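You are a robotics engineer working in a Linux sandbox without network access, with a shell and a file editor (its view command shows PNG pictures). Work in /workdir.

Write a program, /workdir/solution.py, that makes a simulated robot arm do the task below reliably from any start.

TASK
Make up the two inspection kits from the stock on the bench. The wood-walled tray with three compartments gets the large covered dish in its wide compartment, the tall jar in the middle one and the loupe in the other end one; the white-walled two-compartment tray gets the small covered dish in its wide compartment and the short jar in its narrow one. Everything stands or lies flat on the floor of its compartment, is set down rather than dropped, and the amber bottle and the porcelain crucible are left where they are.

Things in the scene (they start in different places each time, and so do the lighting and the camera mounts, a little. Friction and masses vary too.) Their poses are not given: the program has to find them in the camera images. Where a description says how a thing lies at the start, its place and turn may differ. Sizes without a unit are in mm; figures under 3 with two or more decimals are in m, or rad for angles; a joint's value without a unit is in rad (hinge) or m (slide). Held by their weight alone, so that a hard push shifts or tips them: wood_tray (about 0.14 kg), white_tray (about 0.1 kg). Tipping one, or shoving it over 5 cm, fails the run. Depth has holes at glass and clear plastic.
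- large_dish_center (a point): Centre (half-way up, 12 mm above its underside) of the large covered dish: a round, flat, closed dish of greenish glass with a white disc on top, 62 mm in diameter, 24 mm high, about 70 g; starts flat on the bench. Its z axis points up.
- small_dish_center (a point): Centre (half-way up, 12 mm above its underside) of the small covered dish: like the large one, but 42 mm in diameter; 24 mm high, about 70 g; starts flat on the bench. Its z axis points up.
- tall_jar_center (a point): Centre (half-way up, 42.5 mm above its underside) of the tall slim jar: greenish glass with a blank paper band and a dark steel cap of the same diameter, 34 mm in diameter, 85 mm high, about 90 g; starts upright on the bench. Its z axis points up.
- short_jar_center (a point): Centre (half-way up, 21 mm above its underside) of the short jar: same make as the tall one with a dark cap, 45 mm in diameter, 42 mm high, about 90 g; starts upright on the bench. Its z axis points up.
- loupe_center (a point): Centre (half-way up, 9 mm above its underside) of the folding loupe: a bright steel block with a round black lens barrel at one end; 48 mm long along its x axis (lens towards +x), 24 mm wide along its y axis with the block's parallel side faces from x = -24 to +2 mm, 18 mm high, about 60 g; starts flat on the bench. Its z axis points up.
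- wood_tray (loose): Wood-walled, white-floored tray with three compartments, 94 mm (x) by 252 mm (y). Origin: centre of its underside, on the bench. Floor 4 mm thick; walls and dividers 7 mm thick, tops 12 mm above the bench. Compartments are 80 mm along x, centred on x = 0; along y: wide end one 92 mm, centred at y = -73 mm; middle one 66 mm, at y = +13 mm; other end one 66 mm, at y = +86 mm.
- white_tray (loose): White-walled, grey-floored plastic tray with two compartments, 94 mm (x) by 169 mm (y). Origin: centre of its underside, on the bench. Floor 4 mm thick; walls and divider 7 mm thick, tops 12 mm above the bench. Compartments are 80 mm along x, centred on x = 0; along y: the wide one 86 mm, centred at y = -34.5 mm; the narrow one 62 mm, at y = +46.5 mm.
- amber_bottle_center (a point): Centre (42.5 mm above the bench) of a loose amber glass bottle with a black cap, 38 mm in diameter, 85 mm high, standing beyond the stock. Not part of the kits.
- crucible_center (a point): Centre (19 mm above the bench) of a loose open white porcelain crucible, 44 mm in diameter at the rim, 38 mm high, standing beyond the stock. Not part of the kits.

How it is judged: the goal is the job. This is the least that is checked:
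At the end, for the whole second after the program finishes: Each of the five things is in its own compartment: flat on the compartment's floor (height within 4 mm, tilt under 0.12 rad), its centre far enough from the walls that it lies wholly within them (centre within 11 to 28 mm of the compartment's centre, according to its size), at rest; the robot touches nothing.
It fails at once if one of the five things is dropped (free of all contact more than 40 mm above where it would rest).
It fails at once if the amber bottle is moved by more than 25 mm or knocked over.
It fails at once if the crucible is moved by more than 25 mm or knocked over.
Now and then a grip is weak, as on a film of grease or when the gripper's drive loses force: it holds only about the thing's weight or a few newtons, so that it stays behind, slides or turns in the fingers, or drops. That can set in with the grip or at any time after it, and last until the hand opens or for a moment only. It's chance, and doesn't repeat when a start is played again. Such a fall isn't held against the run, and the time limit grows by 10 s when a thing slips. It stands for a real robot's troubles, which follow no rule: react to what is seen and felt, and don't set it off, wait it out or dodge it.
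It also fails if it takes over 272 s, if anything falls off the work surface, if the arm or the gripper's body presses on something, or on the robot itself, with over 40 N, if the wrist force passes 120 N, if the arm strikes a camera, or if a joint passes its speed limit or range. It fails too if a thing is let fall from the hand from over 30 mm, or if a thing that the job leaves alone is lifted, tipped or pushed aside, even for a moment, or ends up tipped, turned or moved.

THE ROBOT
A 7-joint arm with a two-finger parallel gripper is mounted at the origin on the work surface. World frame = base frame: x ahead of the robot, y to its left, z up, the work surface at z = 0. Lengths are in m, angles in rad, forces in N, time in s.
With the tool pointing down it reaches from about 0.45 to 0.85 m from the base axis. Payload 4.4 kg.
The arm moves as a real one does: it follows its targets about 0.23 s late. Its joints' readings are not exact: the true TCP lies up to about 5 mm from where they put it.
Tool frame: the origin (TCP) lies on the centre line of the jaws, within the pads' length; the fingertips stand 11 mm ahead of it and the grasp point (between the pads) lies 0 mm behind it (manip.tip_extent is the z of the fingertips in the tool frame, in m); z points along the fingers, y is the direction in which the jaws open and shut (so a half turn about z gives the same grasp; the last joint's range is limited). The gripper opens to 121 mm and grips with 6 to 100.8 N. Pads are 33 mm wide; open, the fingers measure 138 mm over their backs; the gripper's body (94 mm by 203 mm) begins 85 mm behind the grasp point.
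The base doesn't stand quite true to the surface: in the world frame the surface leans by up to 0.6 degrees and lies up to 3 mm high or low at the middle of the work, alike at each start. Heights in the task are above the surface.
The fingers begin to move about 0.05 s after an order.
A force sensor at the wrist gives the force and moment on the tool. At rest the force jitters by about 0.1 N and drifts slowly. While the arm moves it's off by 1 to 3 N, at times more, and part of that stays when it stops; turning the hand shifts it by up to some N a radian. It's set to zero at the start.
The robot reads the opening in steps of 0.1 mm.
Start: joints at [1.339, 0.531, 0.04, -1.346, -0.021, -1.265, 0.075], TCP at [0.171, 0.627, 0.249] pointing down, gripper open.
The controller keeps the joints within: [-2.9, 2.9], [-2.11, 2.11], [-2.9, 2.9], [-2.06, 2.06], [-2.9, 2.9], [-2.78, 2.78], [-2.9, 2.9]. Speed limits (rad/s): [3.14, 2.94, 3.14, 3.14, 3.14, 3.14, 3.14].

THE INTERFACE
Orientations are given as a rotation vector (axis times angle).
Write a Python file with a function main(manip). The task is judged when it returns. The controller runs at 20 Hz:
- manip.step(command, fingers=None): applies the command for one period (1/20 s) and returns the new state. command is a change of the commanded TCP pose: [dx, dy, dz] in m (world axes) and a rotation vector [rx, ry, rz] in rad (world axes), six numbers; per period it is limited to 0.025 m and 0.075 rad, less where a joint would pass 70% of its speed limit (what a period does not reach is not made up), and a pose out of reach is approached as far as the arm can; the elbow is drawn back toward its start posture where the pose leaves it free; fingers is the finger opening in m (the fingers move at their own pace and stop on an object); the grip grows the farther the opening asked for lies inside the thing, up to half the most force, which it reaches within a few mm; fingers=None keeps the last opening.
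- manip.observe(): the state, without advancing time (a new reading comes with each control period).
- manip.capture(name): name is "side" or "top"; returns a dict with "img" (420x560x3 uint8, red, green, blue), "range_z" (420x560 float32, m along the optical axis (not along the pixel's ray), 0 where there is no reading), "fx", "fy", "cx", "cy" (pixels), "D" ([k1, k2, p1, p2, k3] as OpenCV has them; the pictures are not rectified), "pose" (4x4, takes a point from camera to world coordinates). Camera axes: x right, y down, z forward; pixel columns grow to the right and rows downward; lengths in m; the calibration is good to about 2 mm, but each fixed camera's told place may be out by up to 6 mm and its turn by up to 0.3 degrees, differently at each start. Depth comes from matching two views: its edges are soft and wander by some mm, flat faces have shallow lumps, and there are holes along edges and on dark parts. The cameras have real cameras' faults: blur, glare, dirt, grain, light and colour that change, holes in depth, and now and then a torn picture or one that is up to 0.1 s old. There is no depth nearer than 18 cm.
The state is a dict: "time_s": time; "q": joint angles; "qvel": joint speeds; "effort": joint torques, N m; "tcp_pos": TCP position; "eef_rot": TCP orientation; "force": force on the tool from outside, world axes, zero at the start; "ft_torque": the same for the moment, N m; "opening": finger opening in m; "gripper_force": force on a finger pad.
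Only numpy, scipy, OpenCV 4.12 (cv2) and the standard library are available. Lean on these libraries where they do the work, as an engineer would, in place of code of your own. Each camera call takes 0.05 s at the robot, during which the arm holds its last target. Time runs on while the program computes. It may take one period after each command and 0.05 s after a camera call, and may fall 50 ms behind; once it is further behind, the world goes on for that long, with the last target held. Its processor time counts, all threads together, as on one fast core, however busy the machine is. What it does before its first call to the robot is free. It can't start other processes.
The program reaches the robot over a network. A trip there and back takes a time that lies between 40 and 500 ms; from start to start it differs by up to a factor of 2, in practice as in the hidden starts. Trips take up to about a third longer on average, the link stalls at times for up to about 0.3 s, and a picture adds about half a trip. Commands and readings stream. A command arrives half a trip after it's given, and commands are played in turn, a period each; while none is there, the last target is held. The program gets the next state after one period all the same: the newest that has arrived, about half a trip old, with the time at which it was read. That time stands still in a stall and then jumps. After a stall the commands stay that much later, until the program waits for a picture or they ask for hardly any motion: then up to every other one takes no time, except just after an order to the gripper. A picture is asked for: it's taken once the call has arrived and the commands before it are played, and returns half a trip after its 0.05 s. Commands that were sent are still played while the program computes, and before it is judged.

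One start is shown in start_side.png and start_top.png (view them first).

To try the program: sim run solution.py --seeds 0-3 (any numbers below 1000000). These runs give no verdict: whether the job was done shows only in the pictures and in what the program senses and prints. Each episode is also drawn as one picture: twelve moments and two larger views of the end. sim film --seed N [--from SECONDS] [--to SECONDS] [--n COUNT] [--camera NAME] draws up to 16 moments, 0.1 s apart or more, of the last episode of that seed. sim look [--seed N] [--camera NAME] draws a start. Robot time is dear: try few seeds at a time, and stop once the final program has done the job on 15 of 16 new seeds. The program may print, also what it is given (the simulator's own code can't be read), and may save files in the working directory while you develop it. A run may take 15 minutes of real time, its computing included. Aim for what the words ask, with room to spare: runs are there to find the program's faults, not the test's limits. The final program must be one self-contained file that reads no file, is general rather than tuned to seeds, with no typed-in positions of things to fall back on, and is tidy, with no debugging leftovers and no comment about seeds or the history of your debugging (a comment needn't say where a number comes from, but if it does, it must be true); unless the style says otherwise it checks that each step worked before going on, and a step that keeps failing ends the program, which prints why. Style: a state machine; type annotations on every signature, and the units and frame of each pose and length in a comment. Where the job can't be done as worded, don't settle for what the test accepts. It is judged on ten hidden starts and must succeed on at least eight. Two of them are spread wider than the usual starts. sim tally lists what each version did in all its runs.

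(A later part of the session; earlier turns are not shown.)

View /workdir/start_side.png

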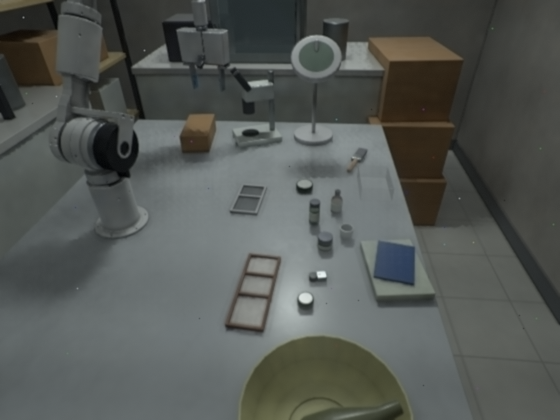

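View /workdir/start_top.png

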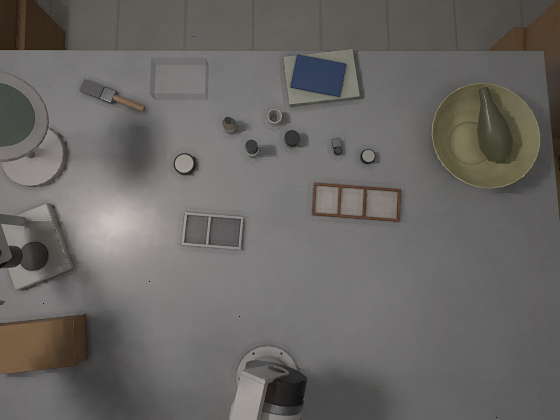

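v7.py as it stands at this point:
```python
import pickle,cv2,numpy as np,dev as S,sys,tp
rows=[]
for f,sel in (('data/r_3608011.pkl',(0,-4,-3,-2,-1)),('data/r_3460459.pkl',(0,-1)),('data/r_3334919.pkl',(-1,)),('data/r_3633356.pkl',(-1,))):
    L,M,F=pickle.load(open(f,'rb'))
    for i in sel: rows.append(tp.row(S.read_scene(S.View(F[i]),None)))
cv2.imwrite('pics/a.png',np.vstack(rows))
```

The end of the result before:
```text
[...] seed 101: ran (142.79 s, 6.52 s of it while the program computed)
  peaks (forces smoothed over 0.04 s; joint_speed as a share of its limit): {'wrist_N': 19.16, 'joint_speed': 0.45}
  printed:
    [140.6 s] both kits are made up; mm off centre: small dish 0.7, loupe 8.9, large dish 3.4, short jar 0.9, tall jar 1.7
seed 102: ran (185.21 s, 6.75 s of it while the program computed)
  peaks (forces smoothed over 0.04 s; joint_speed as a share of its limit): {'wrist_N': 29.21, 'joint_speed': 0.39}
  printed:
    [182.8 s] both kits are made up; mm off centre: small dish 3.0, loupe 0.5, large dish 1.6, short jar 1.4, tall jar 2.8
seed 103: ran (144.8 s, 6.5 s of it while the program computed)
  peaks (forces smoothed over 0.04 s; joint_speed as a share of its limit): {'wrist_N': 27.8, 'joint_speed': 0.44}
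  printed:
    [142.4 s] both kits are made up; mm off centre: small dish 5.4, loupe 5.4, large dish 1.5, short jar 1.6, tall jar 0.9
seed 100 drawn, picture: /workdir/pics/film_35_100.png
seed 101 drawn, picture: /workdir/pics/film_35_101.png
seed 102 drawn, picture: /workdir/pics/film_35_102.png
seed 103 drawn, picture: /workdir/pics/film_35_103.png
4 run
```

```bash
cd /workdir; sed -n '/seed 102: ran/,/both/p' f1.txt; sim run solution.py --seeds 104-107 | tee f2.txt | grep -v "drawn"; cat > ends.py <<'E'
import cv2,numpy as np,glob,sys
T=[]
for s in sys.argv[1:]:
    im=cv2.imread(sorted(glob.glob(f'pics/film_*_{s}.png'))[-1])
    t=cv2.resize(np.hstack([im[760:990,130:460],im[810:1040,770:1030]]),None,fx=1.65,fy=1.65,interpolation=cv2.INTER_CUBIC);cv2.putText(t,s,(5,20),0,.7,(0,0,255),2);T.append(t)
cv2.imwrite('pics/a.png',np.vstack([np.hstack(T[i:i+2]) for i in range(0,len(T),2)]))
E
python3 ends.py $(seq 100 107)
```

View /workdir/pics/a.png

```text
seed 102: ran (185.21 s, 6.75 s of it while the program computed)
  peaks (forces smoothed over 0.04 s; joint_speed as a share of its limit): {'wrist_N': 29.21, 'joint_speed': 0.39}
  printed:
    [ 21.9 s] moving the small dish
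    [ 51.4 s] moving the loupe
    [ 77.4 s] moving the large dish
    [105.9 s] moving the short jar
    [134.7 s] moving the tall jar
    [160.6 s] moving the loupe
    [182.8 s] both kits are made up; mm off centre: small dish 3.0, loupe 0.5, large dish 1.6, short jar 1.4, tall jar 2.8
seed 104: ran (140.95 s, 6.14 s of it while the program computed)
  peaks (forces smoothed over 0.04 s; joint_speed as a share of its limit): {'wrist_N': 19.25, 'joint_speed': 0.29}
  printed:
    [ 19.9 s] moving the small dish
    [ 46.4 s] moving the loupe
    [ 68.8 s] moving the large dish
    [ 92.1 s] moving the short jar
    [117.2 s] moving the tall jar
    [138.6 s] both kits are made up; mm off centre: small dish 8.4, loupe 3.7, large dish 0.7, short jar 2.0, tall jar 1.4
seed 105: ran (180.22 s, 7.3 s of it while the program computed)
  peaks (forces smoothed over 0.04 s; joint_speed as a share of its limit): {'wrist_N': 18.04, 'joint_speed': 0.46}
  printed:
    [ 22.6 s] moving the small dish
    [ 51.9 s] moving the loupe
    [ 79.8 s] moving the large dish
    [105.6 s] moving the short jar
    [132.3 s] moving the tall jar
    [155.3 s] moving the loupe
    [177.8 s] both kits are made up; mm off centre: small dish 4.1, loupe 1.2, large dish 2.0, short jar 2.8, tall jar 3.3
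seed 106: ran (160.99 s, 7.38 s of it while the program computed)
  peaks (forces smoothed over 0.04 s; joint_speed as a share of its limit): {'wrist_N': 27.33, 'joint_speed': 0.42}
  printed:
    [ 20.5 s] moving the small dish
    [ 42.3 s] moving the loupe
    [ 66.3 s] moving the large dish
    [ 76.7 s] CARRY: the large dish slipped out of the fingers
    [ 81.7 s] moving the large dish
    [107.5 s] moving the short jar
    [133.2 s] moving the tall jar
    [140.9 s] the grip on the tall jar is weak; gripping again
    [158.6 s] both kits are made up; mm off centre: small dish 2.8, loupe 4.9, large dish 2.6, short jar 3.4, tall jar 1.4
seed 107: ran (162.27 s, 6.23 s of it while the program computed)
  peaks (forces smoothed over 0.04 s; joint_speed as a share of its limit): {'wrist_N': 31.0, 'joint_speed': 0.29}
  printed:
    [ 21.8 s] moving the small dish
    [ 49.6 s] moving the loupe
    [ 74.0 s] moving the large dish
    [103.0 s] moving the short jar
    [132.3 s] moving the tall jar
    [159.9 s] both kits are made up; mm off centre: small dish 7.8, loupe 8.1, large dish 2.7, short jar 3.1, tall jar 6.2
4 run
```

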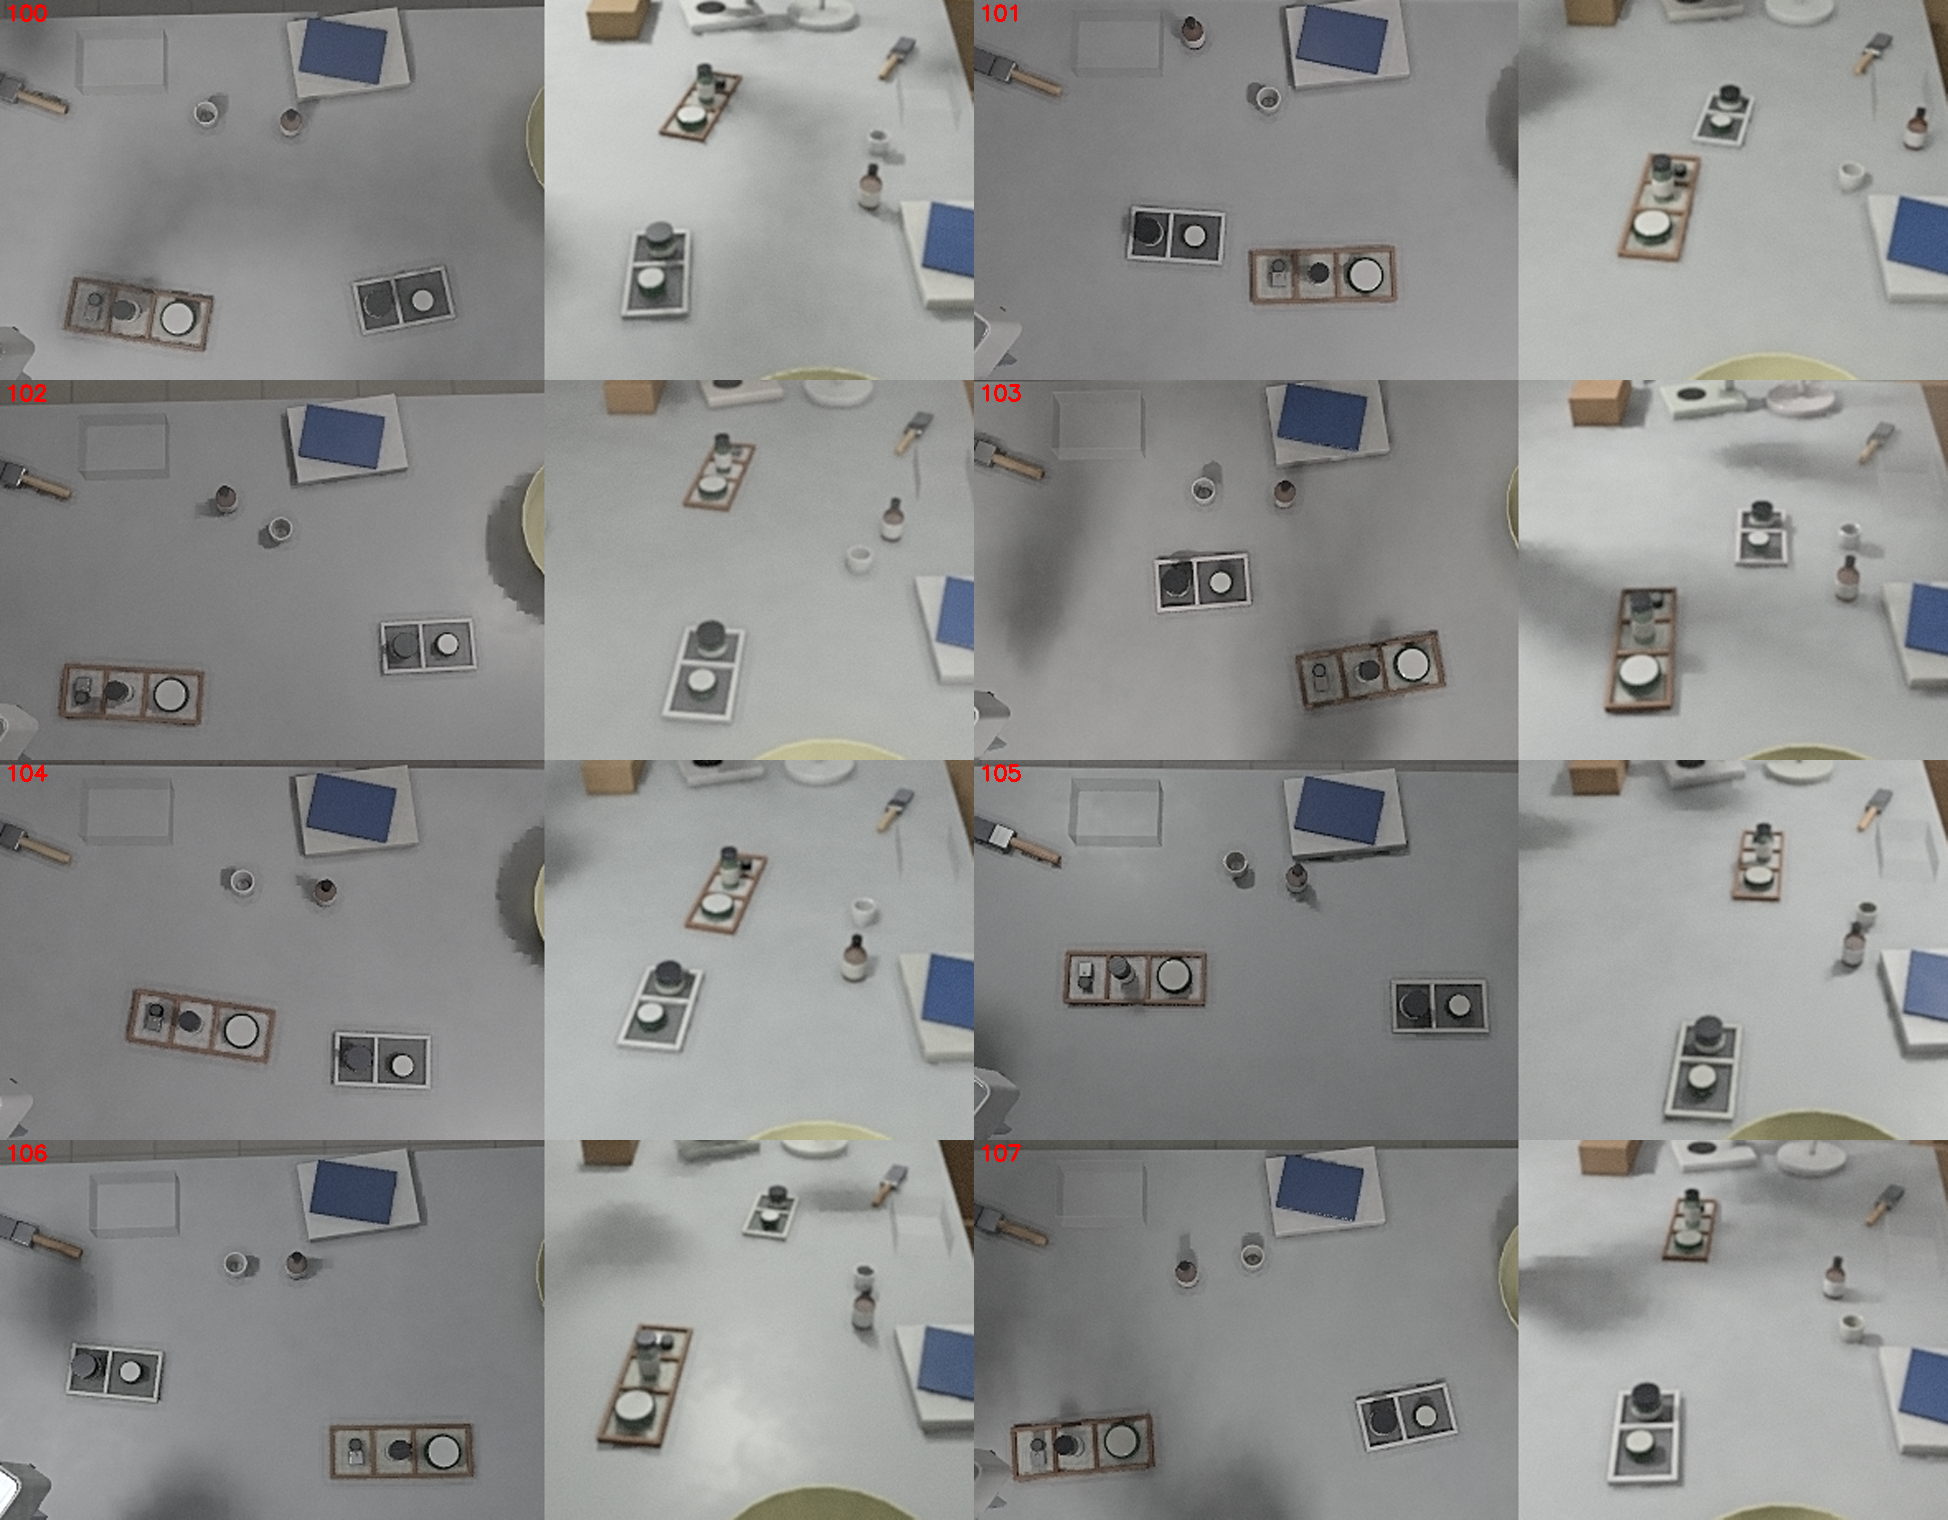

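```bash
cd /workdir; sim run solution.py --seeds 108-111 > f3.txt; sim run solution.py --seeds 112-115 > f4.txt; cat f3.txt f4.txt | grep -v drawn; python3 ends.py $(seq 108 115); sim tally
```

View /workdir/pics/a.png

```text
seed 108: ran (159.26 s, 6.51 s of it while the program computed)
  peaks (forces smoothed over 0.04 s; joint_speed as a share of its limit): {'wrist_N': 23.33, 'joint_speed': 0.29}
  printed:
    [ 22.1 s] moving the small dish
    [ 48.6 s] moving the loupe
    [ 74.3 s] moving the large dish
    [101.0 s] moving the short jar
    [128.2 s] moving the tall jar
    [156.8 s] both kits are made up; mm off centre: small dish 2.6, loupe 7.0, large dish 2.7, short jar 3.8, tall jar 2.3
seed 109: ran (175.73 s, 6.97 s of it while the program computed)
  peaks (forces smoothed over 0.04 s; joint_speed as a share of its limit): {'wrist_N': 20.83, 'joint_speed': 0.46}
  printed:
    [ 20.6 s] moving the small dish
    [ 43.9 s] moving the loupe
    [ 73.3 s] moving the large dish
    [102.8 s] moving the short jar
    [127.5 s] moving the tall jar
    [151.4 s] moving the loupe
    [173.4 s] both kits are made up; mm off centre: small dish 3.1, loupe 1.6, large dish 4.0, short jar 1.7, tall jar 5.3
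seed 110: ran (140.72 s, 6.49 s of it while the program computed)
  peaks (forces smoothed over 0.04 s; joint_speed as a share of its limit): {'wrist_N': 20.54, 'joint_speed': 0.5}
  printed:
    [ 20.5 s] moving the small dish
    [ 42.1 s] moving the loupe
    [ 69.3 s] moving the large dish
    [ 93.7 s] moving the short jar
    [116.9 s] moving the tall jar
    [138.4 s] both kits are made up; mm off centre: small dish 5.8, loupe 6.6, large dish 1.2, short jar 1.6, tall jar 3.9
seed 111: ran (152.67 s, 6.53 s of it while the program computed)
  peaks (forces smoothed over 0.04 s; joint_speed as a share of its limit): {'wrist_N': 15.24, 'joint_speed': 0.29}
  printed:
    [ 21.9 s] moving the small dish
    [ 45.9 s] moving the loupe
    [ 71.9 s] moving the large dish
    [ 96.3 s] moving the short jar
    [122.7 s] moving the tall jar
    [150.2 s] both kits are made up; mm off centre: small dish 9.4, loupe 6.4, large dish 1.3, short jar 3.6, tall jar 2.9
4 run
seed 112: ran (151.17 s, 6.72 s of it while the program computed)
  peaks (forces smoothed over 0.04 s; joint_speed as a share of its limit): {'wrist_N': 23.6, 'joint_speed': 0.34}
  printed:
    [ 21.9 s] moving the small dish
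    [ 47.7 s] moving the loupe
    [ 75.0 s] moving the large dish
    [ 98.1 s] moving the short jar
    [125.3 s] moving the tall jar
    [148.7 s] both kits are made up; mm off centre: small dish 1.4, loupe 5.6, large dish 1.7, short jar 2.7, tall jar 0.6
seed 113: ran (167.27 s, 6.42 s of it while the program computed)
  peaks (forces smoothed over 0.04 s; joint_speed as a share of its limit): {'wrist_N': 31.3, 'joint_speed': 0.38}
  printed:
    [ 22.9 s] moving the small dish
    [ 53.4 s] moving the loupe
    [ 62.1 s] the grip on the loupe is weak; gripping again
    [ 82.6 s] moving the large dish
    [ 90.7 s] the grip on the large dish is weak; gripping again
    [109.9 s] moving the short jar
    [136.4 s] moving the tall jar
    [164.9 s] both kits are made up; mm off centre: small dish 4.0, loupe 4.2, large dish 2.7, short jar 2.3, tall jar 3.3
seed 114: ran (142.52 s, 6.64 s of it while the program computed)
  peaks (forces smoothed over 0.04 s; joint_speed as a share of its limit): {'wrist_N': 19.53, 'joint_speed': 0.47}
  printed:
    [ 20.4 s] moving the small dish
    [ 46.7 s] moving the loupe
    [ 70.1 s] moving the large dish
    [ 95.1 s] moving the short jar
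    [117.8 s] moving the tall jar
    [140.2 s] both kits are made up; mm off centre: small dish 2.0, loupe 7.6, large dish 2.7, short jar 2.8, tall jar 2.8
seed 115: ran (143.79 s, 6.41 s of it while the program computed)
  peaks (forces smoothed over 0.04 s; joint_speed as a share of its limit): {'wrist_N': 19.53, 'joint_speed': 0.5}
  printed:
    [ 21.3 s] moving the small dish
    [ 43.5 s] moving the loupe
    [ 68.0 s] moving the large dish
    [ 75.9 s] the grip on the large dish is weak; gripping again
    [ 94.1 s] moving the short jar
    [118.6 s] moving the tall jar
    [141.5 s] both kits are made up; mm off centre: small dish 2.3, loupe 6.3, large dish 0.9, short jar 4.3, tall jar 1.2
4 run
versions 1-3: 6 runs
version 4, grab.py: 8 runs, on seeds 5-12; peak wrist force 0 N, highest fall 0 mm, largest shift of a thing to be left alone 0 mm
version 5, dev.py: 2 runs, on seeds 0-1; peak wrist force 30 N, highest fall 0 mm, largest shift of a thing to be left alone 0 mm
version 6, dev.py: 4 runs, on seeds 2-5; peak wrist force 26 N, highest fall 0 mm, largest shift of a thing to be left alone 0 mm
version 7, i1.py: 1 runs, on seeds 6; peak wrist force 21 N, highest fall 20 mm, largest shift of a thing to be left alone 0 mm
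version 8, i2.py: 1 runs, on seeds 8; peak wrist force 26 N, highest fall 7 mm, largest shift of a thing to be left alone 0 mm
version 9, i2.py: 1 runs, on seeds 8; peak wrist force 14 N, highest fall 9 mm, largest shift of a thing to be left alone 0 mm
version 10, i1.py: 1 runs, on seeds 8; peak wrist force 30 N, highest fall 10 mm, largest shift of a thing to be left alone 0 mm
version 11, i2.py: 1 runs, on seeds 9; peak wrist force 29 N, highest fall 4 mm, largest shift of a thing to be left alone 0 mm
version 12, dev.py: 4 runs, on seeds 10-13; peak wrist force 28 N, highest fall 0 mm, largest shift of a thing to be left alone 0 mm
version 13, dev.py: 1 runs, on seeds 13; peak wrist force 24 N, highest fall 0 mm, largest shift of a thing to be left alone 0 mm
version 14, i2.py: 1 runs, on seeds 7; peak wrist force 20 N, highest fall 15 mm, largest shift of a thing to be left alone 0 mm
version 15, solution.py as it stands: 16 runs, on seeds 100-115; peak wrist force 31 N, highest fall 7 mm, largest shift of a thing to be left alone 0 mm
```

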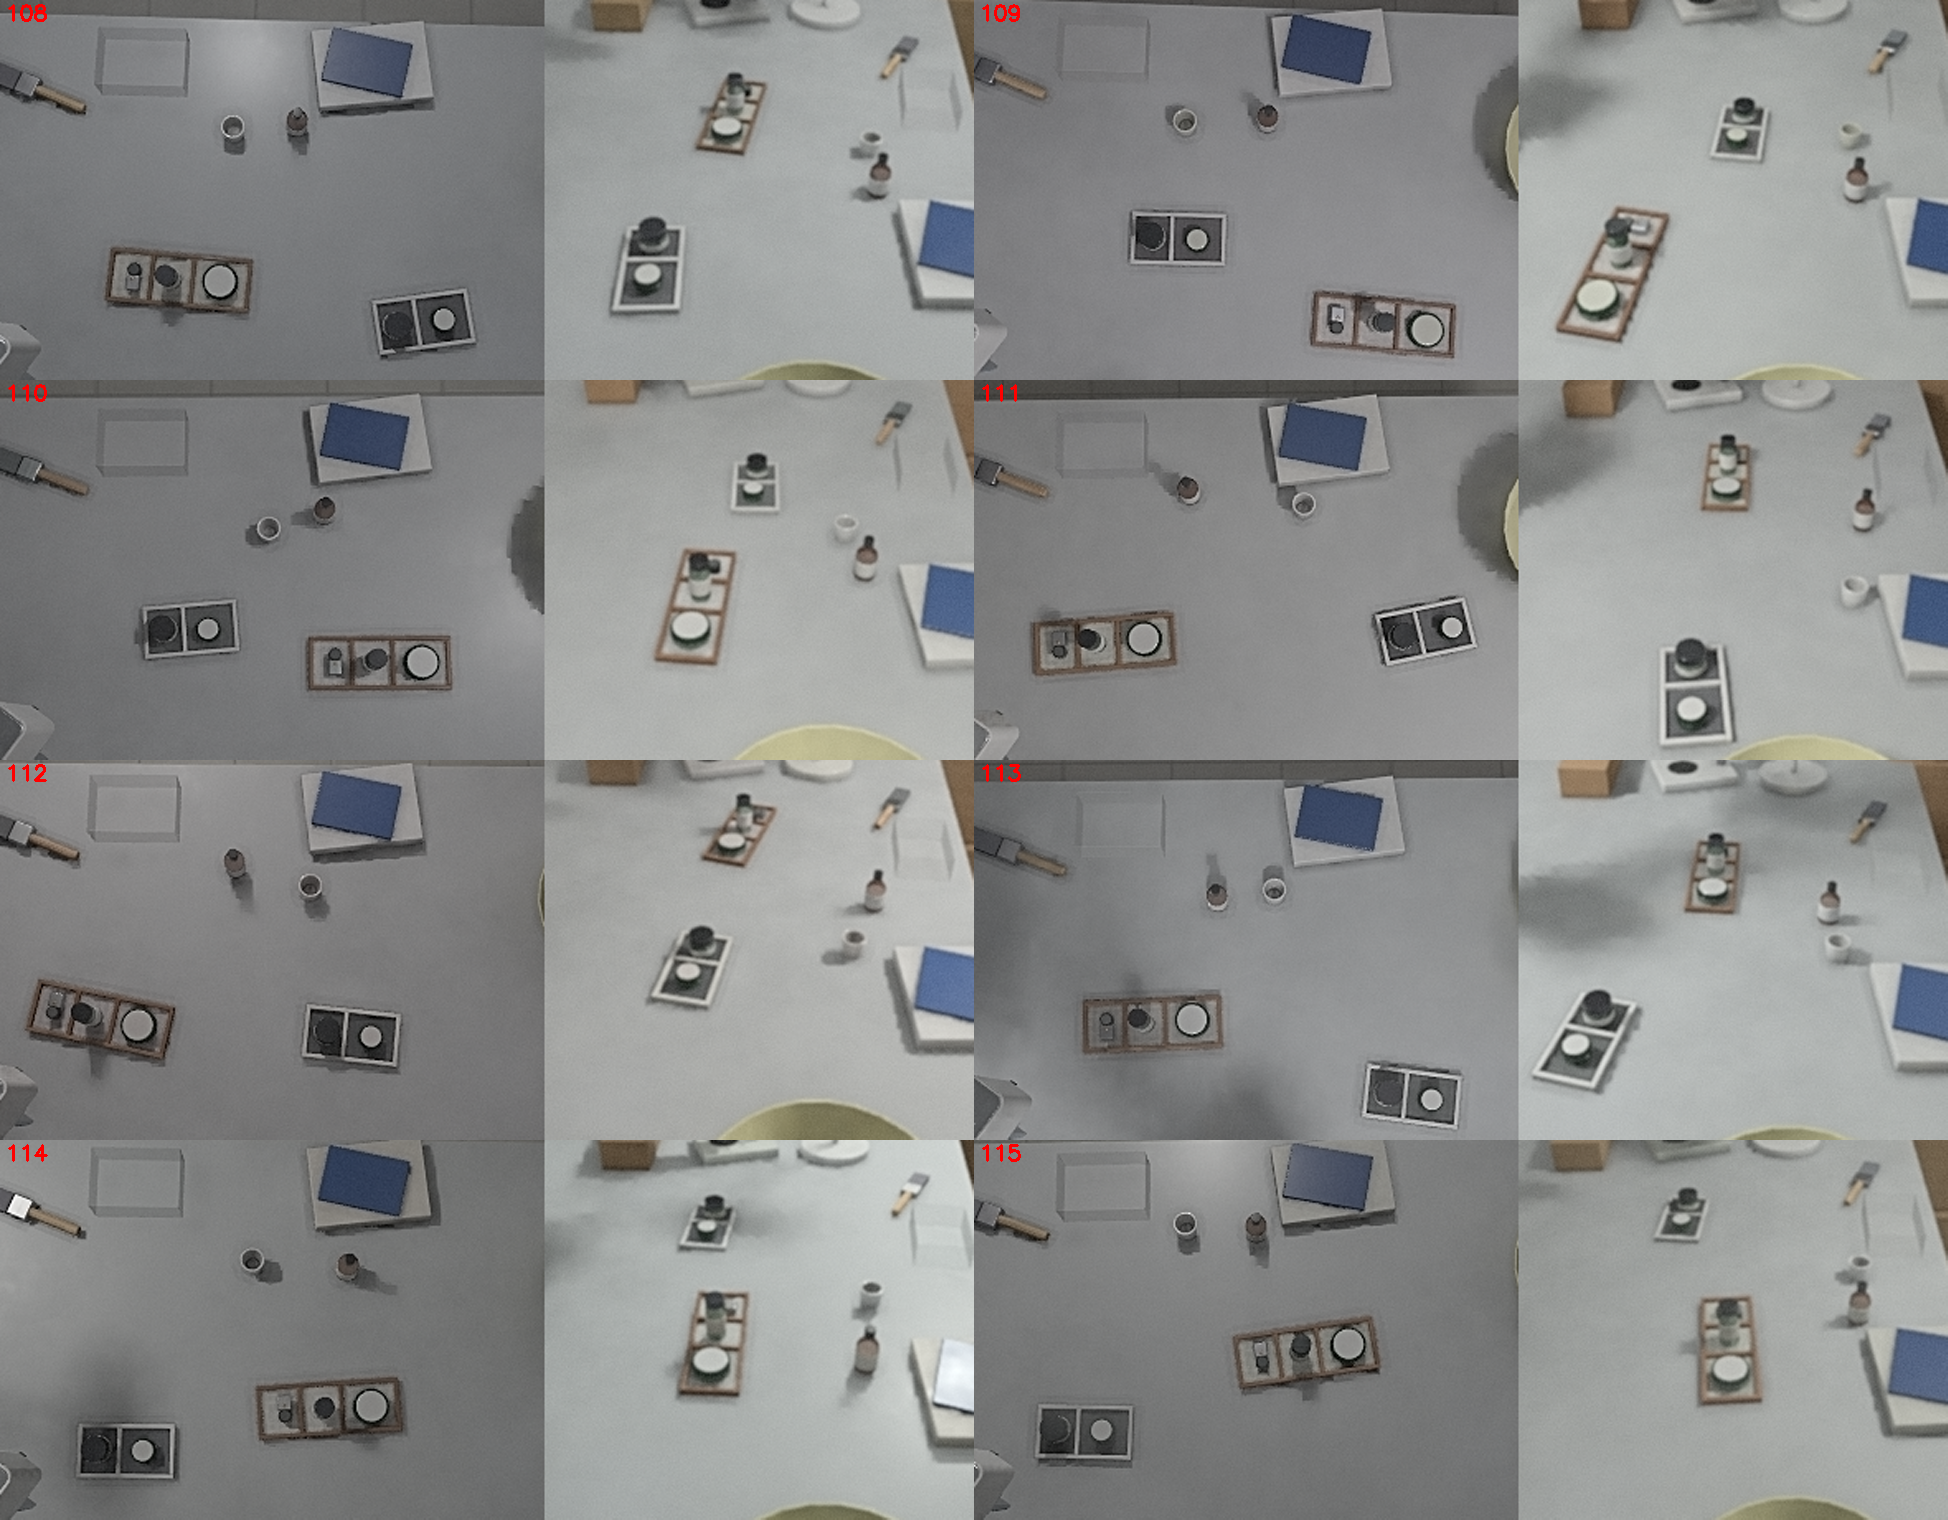

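```bash
cd /workdir; cat f?.txt | grep -c "moving the"; cat f?.txt | grep -c weak; python3 - <<'E'
import ast
t=ast.parse(open('solution.py').read())
print('unannotated:',[n.name for n in ast.walk(t) if isinstance(n,ast.FunctionDef) and (n.returns is None or any(a.annotation is None and a.arg!='self' for a in n.args.args))])
used={n.id for n in ast.walk(t) if isinstance(n,ast.Name) and isinstance(n.ctx,ast.Load)}
print('unused:',[n.id for n in ast.walk(t) if isinstance(n,ast.Name) and n.id not in used and n.id!='_'],[n.name for n in t.body if isinstance(n,ast.FunctionDef) and n.name not in used])
E
grep -n -i "seed\|open(\|#D" solution.py; sed -n 1,105p solution.py; mkdir -p scratch; mv $(ls *.py *.txt | grep -v '^solution.py$') data scratch/; ls; sim tally | tail -1
```

```text
84
4
unannotated: []
unused: ['name', 'length', 'wall_tint', 'tint_level', 'name', 'length', 'height', 'min_match', 'cell', 'tolerance', 'grip_x', 'trays', 'things', 'clearance', 'SURVEY', 'FEEL_BENCH', 'CHOOSE', 'APPROACH', 'GRIP', 'CARRY', 'SET_DOWN', 'RELEASE', 'INSPECT', 'RECOVER', 'DONE', 'calibration'] ['main']
"""Make up the two inspection kits from the stock on the bench.

A state machine (class Job) moves one thing at a time and looks again after each move.
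Depth tells what lies where, and the sharper colour picture refines it. A thing that slips is
picked up afresh from where it came to rest; a jar that has fallen over is first stood up.

Units are m, rad, N and s. Frames:
  world  the robot's base frame, as its joints report it.
  map    x, y as the top camera reports the world frame; z is the height above the bench.
  tool   origin at the TCP, z along the fingers, y along the travel of the jaws.
  own    a thing's or a tray's frame, with its origin at the centre of its underside.
"""
from __future__ import annotations

from collections import Counter
from dataclasses import dataclass, replace
from enum import Enum, auto
from itertools import product
from typing import Any, Callable

import cv2
import numpy as np
from scipy import ndimage, sparse
from scipy.sparse.csgraph import dijkstra
from scipy.spatial import cKDTree
from scipy.spatial.transform import Rotation

Array = np.ndarray


class Setback(Exception):
    """A step did not work, but may if tried afresh; the message says what was noticed."""


class Failure(Exception):
    """The job cannot go on; the message says why."""


# ------------------------------------------------------------------ the parts

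@dataclass(frozen=True)
class Tray:
    name: str
    length: float                              # m, along its own y
    cells: tuple[tuple[float, float], ...]     # (centre, length) of each compartment: m, own y
    wall_tint: tuple[float, float, float]      # RGB weights that make the walls stand out
    tint_level: float                          # m, map z at which that tint is centred


@dataclass(frozen=True)
class Thing:
    name: str
    width: float                # m, diameter or size along its own y
    length: float               # m, diameter or size along its own x
    height: float               # m
    min_match: float            # least template score (at best about 1) that counts as found
    bite: float = 0.0           # m, how far the fingertips reach below its top
    tray: Tray | None = None    # where it belongs, if anywhere
    cell: int = 0               # index of its compartment there
    tolerance: float = 0.0      # m, accepted distance from the compartment's centre
    grip_x: float = 0.0         # m, where it is held on its own x
    glass: tuple[tuple[float, float], ...] = ()    # (centre, length) of bare glass: m, own x

    @property
    def oblong(self) -> bool:
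        return self.length != self.width


TRAY_WIDTH = 0.094    # m, along the tray's own x
TRAY_FLOOR = 0.004    # m above the bench
WALL_TOP = 0.012      # m above the bench
WALL = 0.007          # m thick
LENS_X = 0.012        # m, centre of the lens on the loupe's own x
BLOCK_X = -0.011      # m, centre of the block on the loupe's own x
PIN_X = -0.004        # m, the brass pivot pin on the loupe's own x
CAP_HEIGHT = 0.012    # m, of either jar's cap

WOOD_TRAY = Tray("wood tray", 0.252, ((-0.073, 0.092), (0.013, 0.066), (0.086, 0.066)),
                 (0.7, -0.4, -0.7), 0.008)
WHITE_TRAY = Tray("white tray", 0.169, ((-0.0345, 0.086), (0.0465, 0.062)),
                  (0.3, 0.4, 0.3), WALL_TOP)
SMALL_DISH = Thing("small dish", 0.042, 0.042, 0.024, 0.72, 0.015, WHITE_TRAY, 0, 0.012)
LARGE_DISH = Thing("large dish", 0.062, 0.062, 0.024, 0.6, 0.014, WOOD_TRAY, 0, 0.0075)
SHORT_JAR = Thing("short jar", 0.045, 0.045, 0.042, 0.83, 0.018, WHITE_TRAY, 1, 0.0075)
TALL_JAR = Thing("tall jar", 0.034, 0.034, 0.085, 0.85, 0.018, WOOD_TRAY, 1, 0.011)
LOUPE = Thing("loupe", 0.024, 0.048, 0.018, 0.7, 0.013, WOOD_TRAY, 2, 0.009, BLOCK_X / 2)
BOTTLE = Thing("amber bottle", 0.038, 0.038, 0.085, 0.6)
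CRUCIBLE = Thing("crucible", 0.044, 0.044, 0.038, 0.6)
# A jar on its side counts as another thing, with its own x pointing towards the cap.
FALLEN = {
    TALL_JAR: Thing("fallen tall jar", 0.034, 0.085, 0.034, 0.65, 0.029, grip_x=0.008,
                    glass=((0.0185, 0.020), (-0.0345, 0.016))),
    SHORT_JAR: Thing("fallen short jar", 0.045, 0.042, 0.045, 0.65, 0.036, grip_x=0.006,
                     glass=((0.0032, 0.0075), (-0.0178, 0.0065))),
}
DISHES = (SMALL_DISH, LARGE_DISH)
# Roomy fits go first: each one refines the camera-to-arm offset for the tight fits.
STOCK = (SMALL_DISH, LOUPE, LARGE_DISH, SHORT_JAR, TALL_JAR)


@dataclass(frozen=True)
class Pose:
    xy: Array             # m, map
    yaw: float = 0.0      # rad about map z
    level: float = 0.0    # m, map z of the underside
pics
scratch
solution.py
start_side.png
start_top.png
version 15, solution.py as it stands: 16 runs, on seeds 100-115; peak wrist force 31 N, highest fall 7 mm, largest shift of a thing to be left alone 0 mm
```

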